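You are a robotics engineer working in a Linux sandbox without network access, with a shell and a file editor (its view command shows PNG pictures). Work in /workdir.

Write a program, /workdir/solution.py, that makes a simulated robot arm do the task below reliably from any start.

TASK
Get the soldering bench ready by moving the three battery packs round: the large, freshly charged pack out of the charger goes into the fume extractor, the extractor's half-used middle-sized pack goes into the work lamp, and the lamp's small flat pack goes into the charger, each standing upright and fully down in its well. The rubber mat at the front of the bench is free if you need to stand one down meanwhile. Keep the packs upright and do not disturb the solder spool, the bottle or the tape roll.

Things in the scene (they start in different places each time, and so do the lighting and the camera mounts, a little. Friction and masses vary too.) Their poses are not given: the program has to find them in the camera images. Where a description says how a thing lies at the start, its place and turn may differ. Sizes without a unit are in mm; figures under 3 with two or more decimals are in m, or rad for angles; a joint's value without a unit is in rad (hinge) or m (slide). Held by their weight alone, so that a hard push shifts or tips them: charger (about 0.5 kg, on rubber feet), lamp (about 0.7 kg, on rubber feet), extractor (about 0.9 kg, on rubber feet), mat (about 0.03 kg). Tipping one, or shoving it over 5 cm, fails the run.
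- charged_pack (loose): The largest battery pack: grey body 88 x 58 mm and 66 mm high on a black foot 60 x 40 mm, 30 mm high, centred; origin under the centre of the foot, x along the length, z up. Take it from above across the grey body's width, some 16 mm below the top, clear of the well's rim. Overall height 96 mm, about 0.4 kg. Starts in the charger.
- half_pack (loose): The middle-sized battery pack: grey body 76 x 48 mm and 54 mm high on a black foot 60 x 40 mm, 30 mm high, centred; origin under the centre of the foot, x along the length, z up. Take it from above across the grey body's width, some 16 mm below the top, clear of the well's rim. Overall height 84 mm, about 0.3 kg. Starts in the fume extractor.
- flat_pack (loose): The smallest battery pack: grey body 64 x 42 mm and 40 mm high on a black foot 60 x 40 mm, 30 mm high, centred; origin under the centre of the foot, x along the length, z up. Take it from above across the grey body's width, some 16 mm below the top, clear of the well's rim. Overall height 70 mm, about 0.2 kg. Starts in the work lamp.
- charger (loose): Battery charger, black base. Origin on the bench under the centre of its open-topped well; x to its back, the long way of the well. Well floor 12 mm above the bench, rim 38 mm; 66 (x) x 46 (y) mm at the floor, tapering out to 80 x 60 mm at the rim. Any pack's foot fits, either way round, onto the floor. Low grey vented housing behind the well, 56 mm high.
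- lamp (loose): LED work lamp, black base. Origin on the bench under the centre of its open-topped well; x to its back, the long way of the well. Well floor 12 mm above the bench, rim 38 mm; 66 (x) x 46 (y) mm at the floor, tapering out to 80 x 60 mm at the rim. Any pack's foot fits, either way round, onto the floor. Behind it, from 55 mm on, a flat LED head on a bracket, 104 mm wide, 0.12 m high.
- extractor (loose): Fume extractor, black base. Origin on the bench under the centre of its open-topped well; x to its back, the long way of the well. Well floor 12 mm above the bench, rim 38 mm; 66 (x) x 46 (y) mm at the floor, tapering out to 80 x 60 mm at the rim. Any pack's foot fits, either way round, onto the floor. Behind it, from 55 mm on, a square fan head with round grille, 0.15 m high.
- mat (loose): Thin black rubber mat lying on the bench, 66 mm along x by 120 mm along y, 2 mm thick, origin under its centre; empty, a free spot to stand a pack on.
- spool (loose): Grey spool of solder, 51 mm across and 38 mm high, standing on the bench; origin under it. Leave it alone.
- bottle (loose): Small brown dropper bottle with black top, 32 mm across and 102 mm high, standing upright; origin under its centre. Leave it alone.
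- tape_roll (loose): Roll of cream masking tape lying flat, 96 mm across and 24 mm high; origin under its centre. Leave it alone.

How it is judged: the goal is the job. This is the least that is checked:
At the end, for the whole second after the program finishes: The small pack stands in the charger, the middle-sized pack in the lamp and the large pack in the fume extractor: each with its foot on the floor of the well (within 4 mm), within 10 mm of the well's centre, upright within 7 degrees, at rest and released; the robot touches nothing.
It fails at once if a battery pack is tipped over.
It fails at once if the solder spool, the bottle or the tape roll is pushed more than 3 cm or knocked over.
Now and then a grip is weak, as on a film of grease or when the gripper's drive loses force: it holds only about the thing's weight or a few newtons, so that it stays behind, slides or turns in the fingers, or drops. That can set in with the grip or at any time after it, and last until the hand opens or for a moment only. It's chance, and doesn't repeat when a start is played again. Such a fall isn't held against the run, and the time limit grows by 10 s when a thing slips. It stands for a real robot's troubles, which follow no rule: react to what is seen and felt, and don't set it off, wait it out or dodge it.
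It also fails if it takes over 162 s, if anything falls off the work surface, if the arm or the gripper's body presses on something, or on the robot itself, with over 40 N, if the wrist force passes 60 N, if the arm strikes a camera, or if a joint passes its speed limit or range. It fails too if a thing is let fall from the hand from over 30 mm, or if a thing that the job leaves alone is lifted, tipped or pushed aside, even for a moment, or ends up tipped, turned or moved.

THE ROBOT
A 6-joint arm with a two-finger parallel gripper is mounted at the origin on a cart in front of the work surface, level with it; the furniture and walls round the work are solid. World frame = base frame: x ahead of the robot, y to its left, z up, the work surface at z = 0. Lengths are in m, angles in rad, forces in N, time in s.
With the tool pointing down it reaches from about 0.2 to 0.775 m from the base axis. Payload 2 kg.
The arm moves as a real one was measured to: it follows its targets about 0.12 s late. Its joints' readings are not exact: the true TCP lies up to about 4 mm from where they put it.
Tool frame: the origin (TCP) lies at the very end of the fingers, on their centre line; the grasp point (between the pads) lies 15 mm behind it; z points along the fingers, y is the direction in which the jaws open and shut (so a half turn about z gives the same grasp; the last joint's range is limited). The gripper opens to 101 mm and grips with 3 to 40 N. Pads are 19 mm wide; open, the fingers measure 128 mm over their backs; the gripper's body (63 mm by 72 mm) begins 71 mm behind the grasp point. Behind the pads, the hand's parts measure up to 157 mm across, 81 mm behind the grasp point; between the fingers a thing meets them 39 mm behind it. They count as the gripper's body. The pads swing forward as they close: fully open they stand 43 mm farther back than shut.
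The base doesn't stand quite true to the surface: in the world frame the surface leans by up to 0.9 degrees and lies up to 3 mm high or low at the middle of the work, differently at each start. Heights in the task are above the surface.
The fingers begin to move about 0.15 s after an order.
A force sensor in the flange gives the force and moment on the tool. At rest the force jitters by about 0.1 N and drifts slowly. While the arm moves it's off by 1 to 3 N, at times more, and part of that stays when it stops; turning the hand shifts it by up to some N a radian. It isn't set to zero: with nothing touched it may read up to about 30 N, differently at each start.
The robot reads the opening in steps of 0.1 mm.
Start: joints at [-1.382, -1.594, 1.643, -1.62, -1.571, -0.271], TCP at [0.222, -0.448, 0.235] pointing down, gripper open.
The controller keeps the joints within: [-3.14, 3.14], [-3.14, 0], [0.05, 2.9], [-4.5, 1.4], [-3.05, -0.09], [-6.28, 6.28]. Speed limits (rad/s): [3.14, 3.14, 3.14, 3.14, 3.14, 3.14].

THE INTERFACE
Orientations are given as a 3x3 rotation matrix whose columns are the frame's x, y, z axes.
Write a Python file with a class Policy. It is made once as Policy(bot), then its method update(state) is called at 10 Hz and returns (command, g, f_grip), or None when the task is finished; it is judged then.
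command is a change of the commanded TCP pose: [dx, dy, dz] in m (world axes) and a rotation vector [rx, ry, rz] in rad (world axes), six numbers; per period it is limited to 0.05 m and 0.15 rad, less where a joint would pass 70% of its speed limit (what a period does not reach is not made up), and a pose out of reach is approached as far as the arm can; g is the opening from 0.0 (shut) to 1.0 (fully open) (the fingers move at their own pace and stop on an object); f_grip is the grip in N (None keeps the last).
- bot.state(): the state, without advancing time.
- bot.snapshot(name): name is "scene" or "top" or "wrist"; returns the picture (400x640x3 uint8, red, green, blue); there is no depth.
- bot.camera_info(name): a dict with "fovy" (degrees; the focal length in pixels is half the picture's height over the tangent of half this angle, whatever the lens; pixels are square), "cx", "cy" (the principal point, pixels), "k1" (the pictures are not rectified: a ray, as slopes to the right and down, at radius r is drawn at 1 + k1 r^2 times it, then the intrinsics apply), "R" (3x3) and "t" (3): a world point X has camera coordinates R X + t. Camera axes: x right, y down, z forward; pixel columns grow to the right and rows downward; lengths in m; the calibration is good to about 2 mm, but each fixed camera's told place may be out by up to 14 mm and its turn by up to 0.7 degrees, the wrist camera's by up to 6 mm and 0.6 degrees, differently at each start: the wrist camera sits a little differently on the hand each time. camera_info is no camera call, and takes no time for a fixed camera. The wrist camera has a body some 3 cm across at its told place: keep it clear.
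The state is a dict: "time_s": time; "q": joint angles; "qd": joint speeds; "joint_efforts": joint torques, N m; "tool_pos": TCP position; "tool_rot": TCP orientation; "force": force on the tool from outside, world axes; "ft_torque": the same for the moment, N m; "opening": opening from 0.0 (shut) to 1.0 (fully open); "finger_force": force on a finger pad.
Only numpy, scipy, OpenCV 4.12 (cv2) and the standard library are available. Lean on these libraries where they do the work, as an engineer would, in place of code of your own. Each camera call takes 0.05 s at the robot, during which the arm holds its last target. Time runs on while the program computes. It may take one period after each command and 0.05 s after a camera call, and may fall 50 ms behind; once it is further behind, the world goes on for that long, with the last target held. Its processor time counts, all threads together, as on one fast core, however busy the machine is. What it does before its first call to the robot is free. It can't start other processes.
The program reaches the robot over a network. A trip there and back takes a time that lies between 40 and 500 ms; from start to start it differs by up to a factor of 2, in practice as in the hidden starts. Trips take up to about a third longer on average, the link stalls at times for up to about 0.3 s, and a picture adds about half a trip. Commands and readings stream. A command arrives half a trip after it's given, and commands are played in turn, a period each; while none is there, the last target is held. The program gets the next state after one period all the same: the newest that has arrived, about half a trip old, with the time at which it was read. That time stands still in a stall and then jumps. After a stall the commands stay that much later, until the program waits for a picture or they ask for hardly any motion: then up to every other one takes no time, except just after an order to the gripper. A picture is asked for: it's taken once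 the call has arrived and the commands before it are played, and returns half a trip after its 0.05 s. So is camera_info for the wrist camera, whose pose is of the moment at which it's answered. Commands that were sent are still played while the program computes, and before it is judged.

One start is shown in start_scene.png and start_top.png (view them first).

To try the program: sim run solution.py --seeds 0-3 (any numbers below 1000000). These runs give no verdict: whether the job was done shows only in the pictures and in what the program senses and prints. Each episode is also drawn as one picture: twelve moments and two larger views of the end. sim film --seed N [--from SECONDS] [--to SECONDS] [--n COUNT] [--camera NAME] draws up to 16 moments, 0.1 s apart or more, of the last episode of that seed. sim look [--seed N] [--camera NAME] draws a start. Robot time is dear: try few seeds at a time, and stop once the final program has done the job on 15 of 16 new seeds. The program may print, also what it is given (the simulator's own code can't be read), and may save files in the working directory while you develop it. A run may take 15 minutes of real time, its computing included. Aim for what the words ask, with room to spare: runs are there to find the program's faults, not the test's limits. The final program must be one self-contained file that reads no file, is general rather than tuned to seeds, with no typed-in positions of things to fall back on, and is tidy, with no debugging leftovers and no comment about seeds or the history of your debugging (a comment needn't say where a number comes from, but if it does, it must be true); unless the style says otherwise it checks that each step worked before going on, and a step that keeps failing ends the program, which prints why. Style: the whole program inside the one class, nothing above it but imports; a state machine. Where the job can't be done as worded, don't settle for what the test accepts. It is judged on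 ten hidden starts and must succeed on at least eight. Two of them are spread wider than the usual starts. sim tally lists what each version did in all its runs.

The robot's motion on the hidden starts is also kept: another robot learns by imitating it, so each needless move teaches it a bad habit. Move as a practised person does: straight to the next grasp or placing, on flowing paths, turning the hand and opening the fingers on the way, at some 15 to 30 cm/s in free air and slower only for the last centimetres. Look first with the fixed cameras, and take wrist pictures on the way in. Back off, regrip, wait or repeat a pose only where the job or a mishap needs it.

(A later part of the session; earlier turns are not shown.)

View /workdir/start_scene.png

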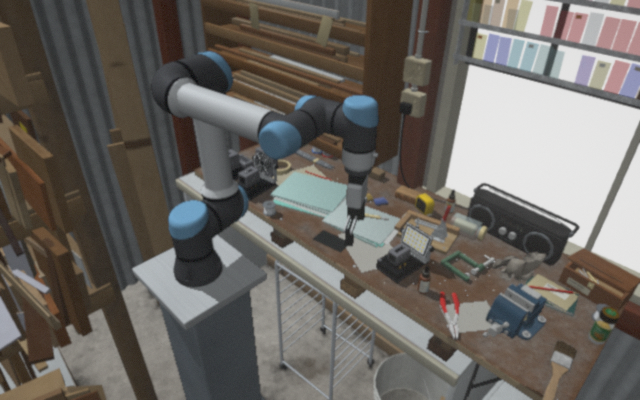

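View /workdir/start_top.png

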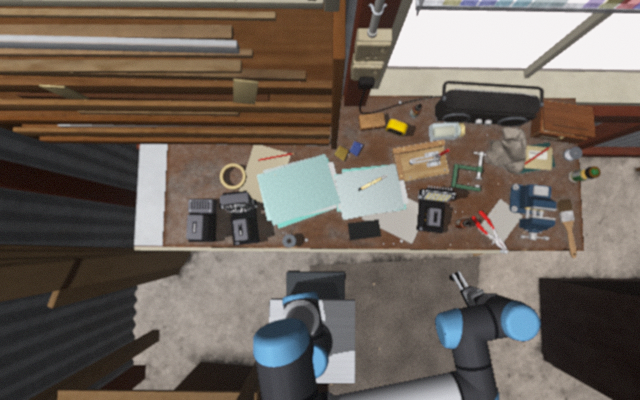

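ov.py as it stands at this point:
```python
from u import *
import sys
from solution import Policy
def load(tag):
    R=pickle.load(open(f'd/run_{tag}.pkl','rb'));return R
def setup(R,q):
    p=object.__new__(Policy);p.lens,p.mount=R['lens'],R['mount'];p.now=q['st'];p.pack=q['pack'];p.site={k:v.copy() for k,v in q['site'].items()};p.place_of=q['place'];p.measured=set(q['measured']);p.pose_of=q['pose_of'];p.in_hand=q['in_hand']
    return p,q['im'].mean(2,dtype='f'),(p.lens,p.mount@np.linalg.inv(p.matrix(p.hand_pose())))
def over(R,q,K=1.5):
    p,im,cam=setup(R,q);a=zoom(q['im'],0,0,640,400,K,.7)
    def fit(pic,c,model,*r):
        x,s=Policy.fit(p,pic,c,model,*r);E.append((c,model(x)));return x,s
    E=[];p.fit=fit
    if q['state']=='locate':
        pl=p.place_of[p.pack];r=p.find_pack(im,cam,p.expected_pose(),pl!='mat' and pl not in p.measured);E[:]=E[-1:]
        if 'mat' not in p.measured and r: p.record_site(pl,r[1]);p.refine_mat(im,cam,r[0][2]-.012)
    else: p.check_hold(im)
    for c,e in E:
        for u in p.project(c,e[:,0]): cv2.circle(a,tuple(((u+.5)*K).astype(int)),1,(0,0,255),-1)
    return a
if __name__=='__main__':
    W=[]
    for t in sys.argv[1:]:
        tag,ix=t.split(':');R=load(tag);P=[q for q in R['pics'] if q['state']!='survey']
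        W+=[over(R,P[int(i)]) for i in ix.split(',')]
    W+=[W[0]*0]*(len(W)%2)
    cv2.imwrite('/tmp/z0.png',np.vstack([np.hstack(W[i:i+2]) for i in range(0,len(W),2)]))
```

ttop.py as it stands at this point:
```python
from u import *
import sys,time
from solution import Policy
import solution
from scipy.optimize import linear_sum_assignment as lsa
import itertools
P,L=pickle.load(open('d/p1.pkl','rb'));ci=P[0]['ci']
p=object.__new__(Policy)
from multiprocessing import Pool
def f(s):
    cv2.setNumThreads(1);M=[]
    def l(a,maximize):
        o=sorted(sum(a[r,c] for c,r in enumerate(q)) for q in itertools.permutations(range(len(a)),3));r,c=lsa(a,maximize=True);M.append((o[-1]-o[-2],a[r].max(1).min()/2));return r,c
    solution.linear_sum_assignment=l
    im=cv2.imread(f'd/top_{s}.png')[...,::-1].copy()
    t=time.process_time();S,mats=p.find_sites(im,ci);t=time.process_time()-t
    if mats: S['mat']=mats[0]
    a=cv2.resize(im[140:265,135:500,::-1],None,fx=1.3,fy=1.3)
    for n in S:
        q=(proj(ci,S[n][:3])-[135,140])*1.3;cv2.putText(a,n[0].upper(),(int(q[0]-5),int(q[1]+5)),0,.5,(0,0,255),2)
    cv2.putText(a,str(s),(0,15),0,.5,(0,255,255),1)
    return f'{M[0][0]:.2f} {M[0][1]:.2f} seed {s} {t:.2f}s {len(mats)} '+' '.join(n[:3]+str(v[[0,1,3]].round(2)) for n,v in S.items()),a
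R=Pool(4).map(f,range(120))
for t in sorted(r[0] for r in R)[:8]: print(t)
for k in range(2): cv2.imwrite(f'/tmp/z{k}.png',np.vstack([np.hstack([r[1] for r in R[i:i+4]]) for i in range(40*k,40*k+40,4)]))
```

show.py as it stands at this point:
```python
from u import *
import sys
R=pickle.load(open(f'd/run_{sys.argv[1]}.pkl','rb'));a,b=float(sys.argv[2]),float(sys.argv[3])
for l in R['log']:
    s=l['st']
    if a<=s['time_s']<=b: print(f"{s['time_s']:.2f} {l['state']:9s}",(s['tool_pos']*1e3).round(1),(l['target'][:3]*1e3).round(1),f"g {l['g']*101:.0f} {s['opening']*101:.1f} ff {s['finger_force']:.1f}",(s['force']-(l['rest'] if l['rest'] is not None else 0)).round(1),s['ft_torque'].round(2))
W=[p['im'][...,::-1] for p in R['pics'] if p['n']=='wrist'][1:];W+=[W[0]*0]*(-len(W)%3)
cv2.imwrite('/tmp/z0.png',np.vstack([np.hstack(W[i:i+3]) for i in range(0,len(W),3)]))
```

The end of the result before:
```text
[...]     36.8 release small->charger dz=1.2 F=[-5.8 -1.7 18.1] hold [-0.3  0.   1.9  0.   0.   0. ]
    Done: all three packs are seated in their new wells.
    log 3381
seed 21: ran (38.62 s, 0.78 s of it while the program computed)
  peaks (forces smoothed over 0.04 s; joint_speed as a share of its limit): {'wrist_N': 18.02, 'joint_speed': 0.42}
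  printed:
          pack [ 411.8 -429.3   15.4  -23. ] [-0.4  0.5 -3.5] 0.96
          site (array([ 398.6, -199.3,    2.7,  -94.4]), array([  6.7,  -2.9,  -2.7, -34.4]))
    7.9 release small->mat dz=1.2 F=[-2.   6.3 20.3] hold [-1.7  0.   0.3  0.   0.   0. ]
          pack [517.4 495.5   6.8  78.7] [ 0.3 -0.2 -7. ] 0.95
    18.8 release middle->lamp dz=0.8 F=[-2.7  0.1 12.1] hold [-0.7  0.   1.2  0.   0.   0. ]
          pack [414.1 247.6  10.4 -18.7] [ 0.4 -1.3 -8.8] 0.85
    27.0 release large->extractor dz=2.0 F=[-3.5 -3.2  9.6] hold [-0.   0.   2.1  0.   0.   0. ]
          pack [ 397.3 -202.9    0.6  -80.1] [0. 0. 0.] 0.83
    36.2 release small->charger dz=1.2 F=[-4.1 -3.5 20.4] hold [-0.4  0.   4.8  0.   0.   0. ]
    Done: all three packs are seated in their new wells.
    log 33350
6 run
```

```bash
cd /workdir; python3 -c "
from ov import *
for tag in '79664 97209 44761 80216 3381 33350 49437 1489 99139'.split():
  R=load(tag)
  for q in R['pics']:
    if q['state']=='locate' and q['place'][q['pack']]=='mat':
      p,im,cam=setup(R,q);pose,_,s=p.find_pack(im,cam,p.expected_pose(),False)
      prev=[l['st'] for l in R['log'] if l['st']['time_s']<q['st']['time_s']][-2:]
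      print(tag,((pose-p.expected_pose())[:4]*1e3).round(1),((p.hand_pose()-q['target'])[:4]*1e3).round(1),q['st']['qd'][0].round(3),[(round(s['time_s']-q['st']['time_s'],3),round(1e3*(s['tool_pos'][1]-q['target'][1]),1)) for s in prev])
R=load('97209');W=[]
for q in R['pics']:
  if q['pack']=='large' and q['state']!='survey':
    p,im,cam=setup(R,q);a=zoom(q['im'],160,60,320,320,2,.7)
    if q['state']!='locate':
      print(q['state'],p.pose(p.in_hand)*1e3,p.fit_tilted(im,(p.lens,p.mount),p.pose(p.in_hand)));p.measure_hold(im);cam=(p.lens,p.mount);pose=p.pose(p.in_hand);print(pose*1e3)
    else: pose=p.find_pack(im,cam,p.expected_pose(),p.place_of['large']!='mat')[0]
    for u in p.project(cam,p.placed(pose,p.pack_edges(p.seen_from(cam,pose))[:,0])): cv2.circle(a,tuple(((u+.5-[160,60])*2).astype(int)),1,(0,0,255),-1)
    W.append(a)
cv2.imwrite('/tmp/z1.png',np.vstack([np.hstack(W[:3]),np.hstack(W[4:7])]))
"; python3 show.py 97209 6.4 8.2
```

View /tmp/z1.png

```text
79664 [ 0.1 -4.1 -1.4 23.3] [0.  2.2 0.6 0.1] -0.048 [(-0.292, np.float64(37.3)), (-0.192, np.float64(19.2))]
97209 [-5.2 -3.6 -5.9 -5.9] [ 0.2  1.7  0.7 -0.7] -0.056 [(-0.308, np.float64(35.4)), (-0.2, np.float64(17.3))]
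44761 [-0.6 -4.  -0.8 19. ] [-0.   1.7  0.6 -1.1] -0.04 [(-0.333, np.float64(41.6)), (-0.233, np.float64(22.7))]
80216 [-0.3 -3.1  1.4 19.7] [-0.1  2.   0.8 -1.2] -0.063 [(-0.217, np.float64(21.7)), (-0.117, np.float64(9.1))]
3381 [-0.7 -3.8  0.4 19.7] [-0.   1.6  0.5 -0.4] -0.037 [(-0.267, np.float64(27.6)), (-0.167, np.float64(12.8))]
33350 [-1.3 -3.6 -2.  14.2] [ 0.2  1.6  0.6 -0. ] -0.055 [(-0.258, np.float64(26.6)), (-0.158, np.float64(12.1))]
49437 [-0.8 -0.2 -2.   3.7] [-0.1  0.3  0.1 -0. ] -0.008 [(-0.275, np.float64(14.2)), (-0.175, np.float64(5.0))]
49437 [-0.1  0.7  1.2 -5. ] [ 0.1 -0.1 -0.3  0. ] 0.001 [(-0.258, np.float64(0.0)), (-0.158, np.float64(-0.1))]
1489 [-2.  -0.7  0.3  9.7] [-0.   0.4  0.2 -0.3] -0.013 [(-0.233, np.float64(10.3)), (-0.133, np.float64(3.2))]
99139 [-1.5 -1.6 -2.2 -5.4] [-0.   0.3  0.1 -0.5] -0.012 [(-0.275, np.float64(12.4)), (-0.175, np.float64(4.2))]
inspect [  0.       0.     -52.6888   0.       0.       0.    ] (array([ 0.0001,  0.0003, -0.051 ,  0.0153, -0.0183,  0.0022]), np.float64(0.7575757575757576))
[ -1.7728   0.     -51.0008   0.       0.       0.    ]
confirm [ -1.7728   0.     -51.0008   0.       0.       0.    ] (array([ 0.0325,  0.0014, -0.0355,  0.0204, -0.3604,  0.0101]), np.float64(0.6206896551724138))
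[  32.5109    1.395   -35.4653   20.3641 -360.4347   10.0739]
inspect [  32.5109    1.395   -35.4653   20.3641 -360.4347   10.0739] (array([ 0.0339,  0.002 , -0.0351,  0.0217, -0.3768,  0.0147]), np.float64(0.603448275862069))
[  33.9461    1.9582  -35.0634   21.6657 -376.7968   14.7412]
inspect [  0.       0.     -52.6888   0.       0.       0.    ] (array([ 0.0154,  0.0013, -0.0468, -0.0086, -0.1443,  0.0194]), np.float64(0.4696969696969697))
[  2.5223   2.427  -48.7215  -7.8406 -89.015   29.4768]
confirm [  2.5223   2.427  -48.7215  -7.8406 -89.015   29.4768] (array([-0.0263,  0.0009, -0.0375, -0.0097,  0.2158,  0.0076]), np.float64(0.7575757575757576))
[-26.2911   0.8564 -37.4629  -9.6668 215.8363   7.6291]
inspect [-26.2911   0.8564 -37.4629  -9.6668 215.8363   7.6291] (array([-0.0267,  0.0012, -0.0374, -0.0114,  0.2205,  0.01  ]), np.float64(0.7575757575757576))
[-26.652    1.1755 -37.36   -11.4406 220.4762  10.0104]
6.42 carry     [ 425.  -216.4  184.8] [ 426.  -168.3  160.2] g 0 57.8 ff 24.5 [ 0.3 -1.3 -4.5] [-0.21  0.19  0.06]
6.53 carry     [ 425.6 -192.8  178.1] [ 426.1 -164.6  141.7] g 0 57.8 ff 24.5 [ 0.4  0.1 -3.5] [-0.04  0.19  0.06]
6.62 carry     [ 426.  -176.1  166.8] [ 426.1 -164.6  125.9] g 0 57.8 ff 24.5 [ 0.4  0.5 -2.8] [-0.04  0.17  0.02]
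6.72 carry     [ 426.2 -167.8  150.9] [ 426.1 -164.6  116.4] g 0 57.8 ff 24.5 [ 1.   0.5 -2.4] [-0.22  0.2   0.04]
6.83 carry     [ 426.  -165.1  134.4] [ 426.1 -164.6  113.3] g 0 57.8 ff 24.5 [-0.4  0.1 -4.5] [-0.32  0.17  0.04]
6.92 lower     [ 425.9 -164.5  122.8] [ 426.3 -164.6  110.5] g 0 57.8 ff 24.5 [-0.   0.8  1.2] [-0.41  0.18  0.06]
7.15 lower     [ 425.9 -164.4  113.2] [ 426.8 -164.6  102.3] g 0 57.8 ff 24.5 [-1.2 -0.9  0.9] [-0.37  0.19  0.04]
7.24 lower     [ 426.  -164.4  111.6] [ 427.6 -164.6   88.6] g 0 57.8 ff 24.5 [-1.4 -0.7  2.4] [-0.39  0.2   0.03]
7.35 lower     [ 426.6 -164.5  105.7] [ 427.9 -164.6   76.6] g 0 57.8 ff 24.5 [-0.6 -0.7  2.9] [-0.4   0.2   0.03]
7.44 lower     [ 427.2 -164.6   96.1] [ 427.9 -164.6   67.8] g 0 57.8 ff 24.5 [-0.6 -1.7  2.4] [-0.38  0.2   0.02]
7.55 lower     [ 427.5 -164.5   82.9] [ 427.9 -164.6   59.1] g 0 58.1 ff 9.7 [ 0.7 -0.7  0.1] [-0.38  0.19  0.04]
7.64 confirm   [ 427.8 -164.8   73.8] [ 427.9 -164.6   74.3] g 0 58.3 ff 8.9 [-4.1 -0.9 15. ] [-0.21  0.88  0.07]
7.75 confirm   [ 427.8 -165.3   65.1] [ 427.9 -164.6   74.3] g 0 58.6 ff 8.1 [-9.3 -2.8 17.9] [-1.05  2.63  0.05]
7.84 confirm   [ 427.3 -164.4   67.5] [ 427.9 -164.6   74.3] g 0 58.3 ff 10.9 [-1.2 -0.4 -0.5] [-0.2   0.35  0.04]
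7.94 back_off  [ 427.8 -164.6   72.7] [ 427.9 -164.6   74.3] g 0 58.3 ff 11.0 [-0.8 -0.8  1.4] [-0.37  0.18  0.02]
8.17 back_off  [ 427.7 -164.4   74. ] [ 427.9 -164.6   74.3] g 0 57.8 ff 32.1 [-0.7 -0.4  0.8] [-0.36  0.19  0.03]
```

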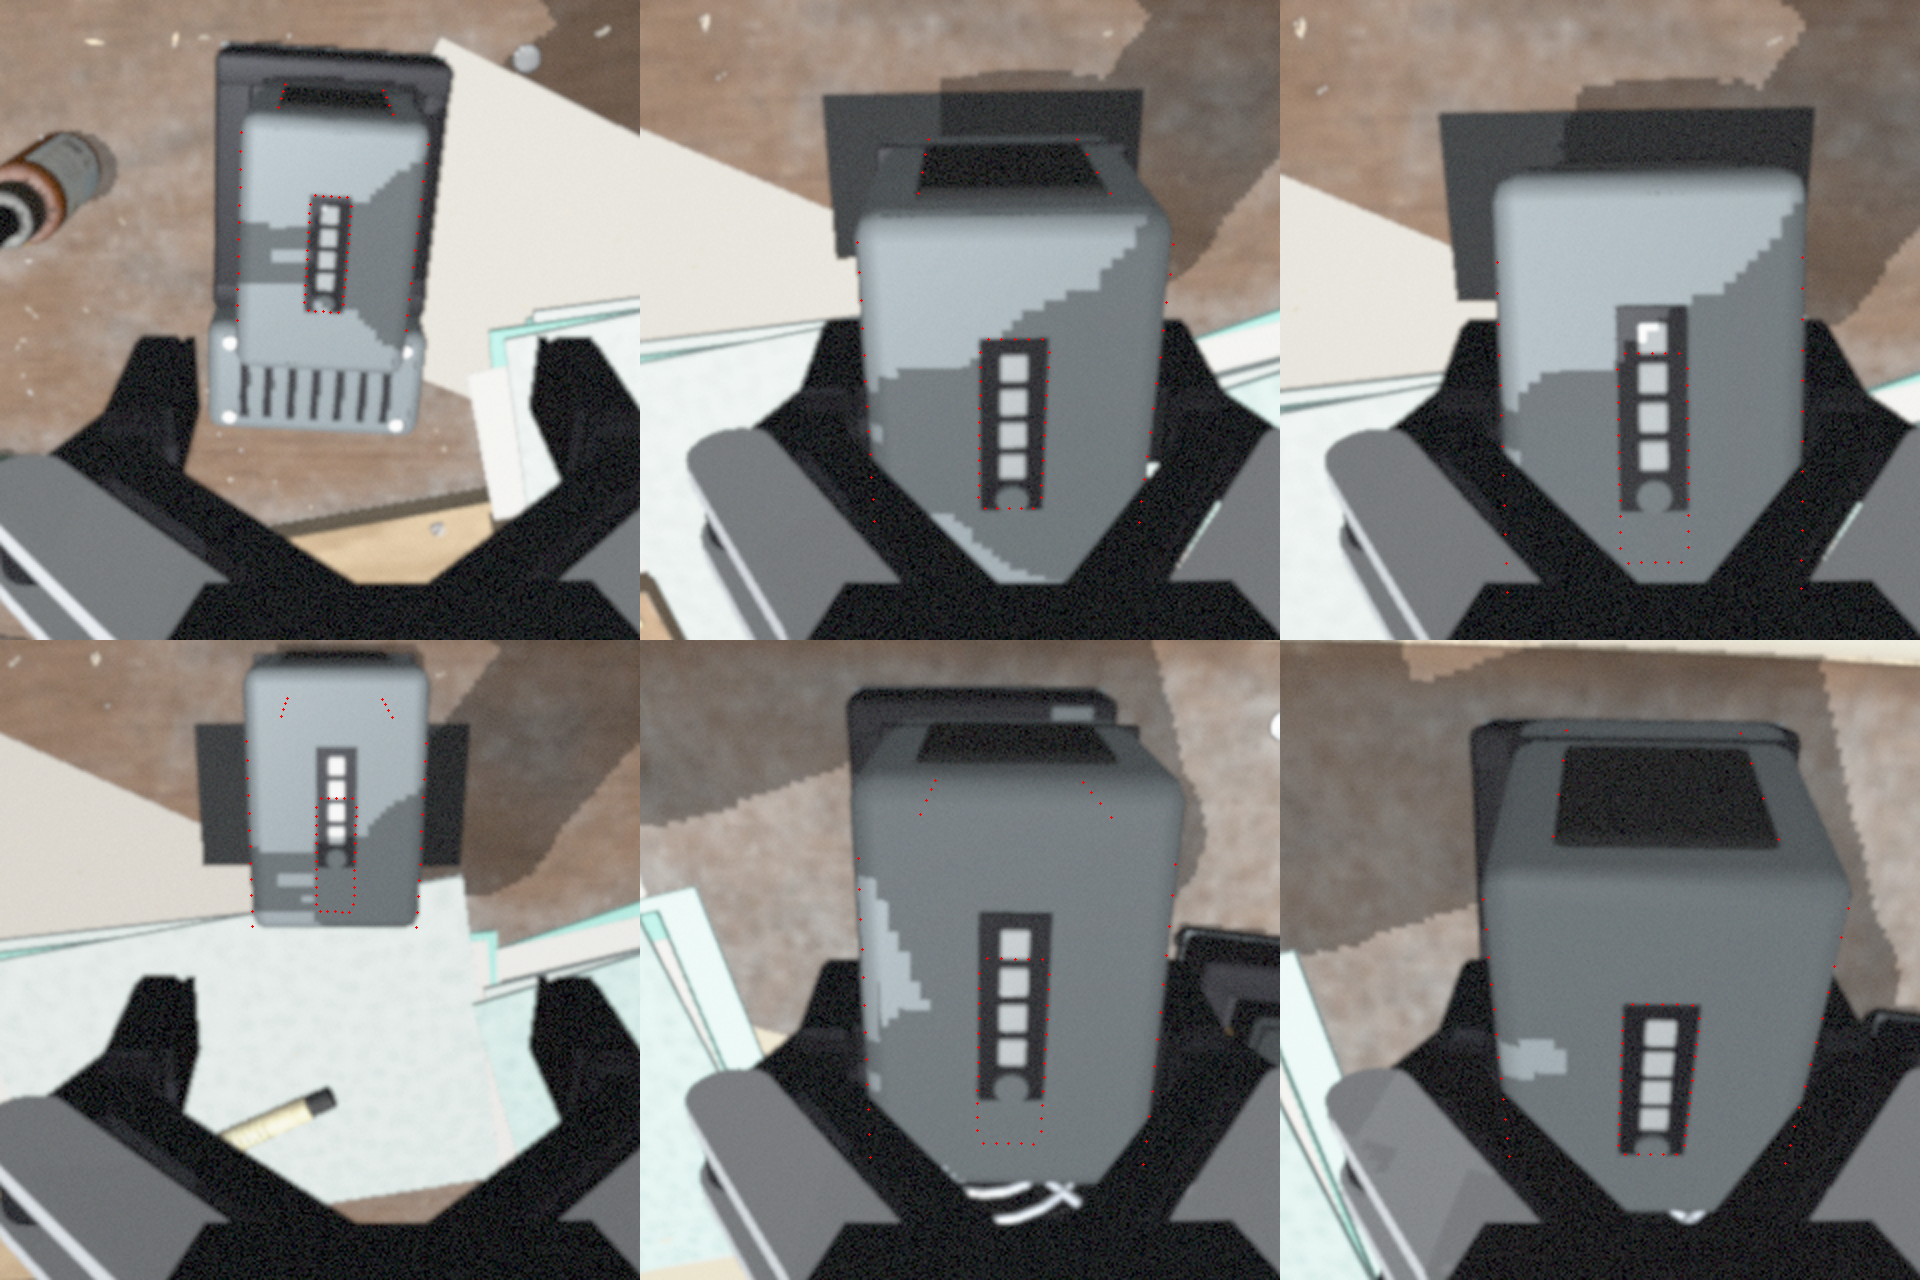

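```bash
cd /workdir; python3 -c "
from ov import *
ims=[cv2.resize(cv2.imread(f'd/top_{s}.png')[195:255,320:410],None,fx=5,fy=5,interpolation=cv2.INTER_CUBIC) for s in (108,86,51,43,25,105,12,27,6,10,91,117)]
cv2.imwrite('/tmp/z0.png',np.vstack([np.hstack(ims[i:i+4]) for i in range(0,12,4)]))
Z={};W=[]
for tag in '79664 44761 80216 3381 33350 49437 1489 99139 61439'.split():
  R=load(tag)
  for q in R['pics']:
    p,im,cam=setup(R,q) if q['state']!='survey' else (0,0,0)
    if q['state']=='inspect':
      p.measure_hold(im);L,Wd,H=p.SIZE[p.pack];cam=(p.lens,p.mount)
      e=p.moved(p.in_hand,p.edge((-L/2,-.25*Wd,H-9),(-L/2,.25*Wd,H-9),8,(0,0,1)))
      v,s=p.fit(im,cam,lambda v:e+(0,0,v[0]),np.zeros(1),(.01,));Z.setdefault(p.pack,[]).append(round(9-v[0]*1e3,1))
    if q['state']=='locate' and q['place'][q['pack']] not in q['measured']:
      o=[]
      def fit(*a): r=Policy.fit(p,*a);o.append(r[0]);return r
      p.fit=fit;pose,well,s=p.find_pack(im,cam,p.expected_pose(),True);print(round(o[-1][4]*1e3,1),end=' ')
      if o[-1][4]>.0023:
        c=p.project(cam,p.placed(well,np.array([-.055,0,-.01]))).astype(int);a=zoom(q['im'],c[0]-75,c[1]-20,150,60,6,.5)
        for u in p.project(cam,p.placed(well,p.base_edges(p.seen_from(cam,well))[:,0])): cv2.circle(a,tuple(((u+.5-c+[75,20])*6).astype(int)),2,(0,0,255),-1)
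        W.append(a)
print(Z);cv2.imwrite('/tmp/z1.png',np.vstack([np.hstack(W[:2]),np.hstack(W[2:4])]))
"; sim look --seed 108 --camera scene; cp pics/$(ls -t pics | head -1) /tmp/s.png; python3 -c "
import cv2;a=cv2.imread('/tmp/s.png');b=cv2.imread('/tmp/z0.png');c=cv2.resize(a[170:270,240:420],None,fx=10,fy=10,interpolation=cv2.INTER_CUBIC);import numpy as np;cv2.imwrite('/tmp/z0.png',np.vstack([b,c]))"
```

View /tmp/z0.png

View /tmp/z1.png

```text
1.7 2.4 -0.1 0.2 -0.9 2.0 0.6 0.4 2.5 1.2 2.5 2.5 -0.4 0.3 0.4 1.5 -0.1 -2.0 0.7 1.6 1.9 -1.2 1.6 0.7 1.2 0.2 1.4 -2.5 {'large': [np.float64(16.2), np.float64(9.7), np.float64(10.1), np.float64(9.8), np.float64(9.5), np.float64(9.6), np.float64(10.0), np.float64(16.1), np.float64(9.7), np.float64(17.2), np.float64(10.2), np.float64(10.0)], 'small': [np.float64(11.7), np.float64(4.8), np.float64(5.9), np.float64(5.9), np.float64(5.7), np.float64(11.7), np.float64(11.1), np.float64(6.1), np.float64(6.0), np.float64(6.0), np.float64(6.0), np.float64(11.4), np.float64(5.6)], 'middle': [np.float64(7.9), np.float64(8.0), np.float64(8.4), np.float64(8.4), np.float64(8.0), np.float64(14.2), np.float64(7.9), np.float64(13.6), np.float64(13.6), np.float64(7.8), np.float64(7.9)]}
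picture: /workdir/pics/look_173.png
```

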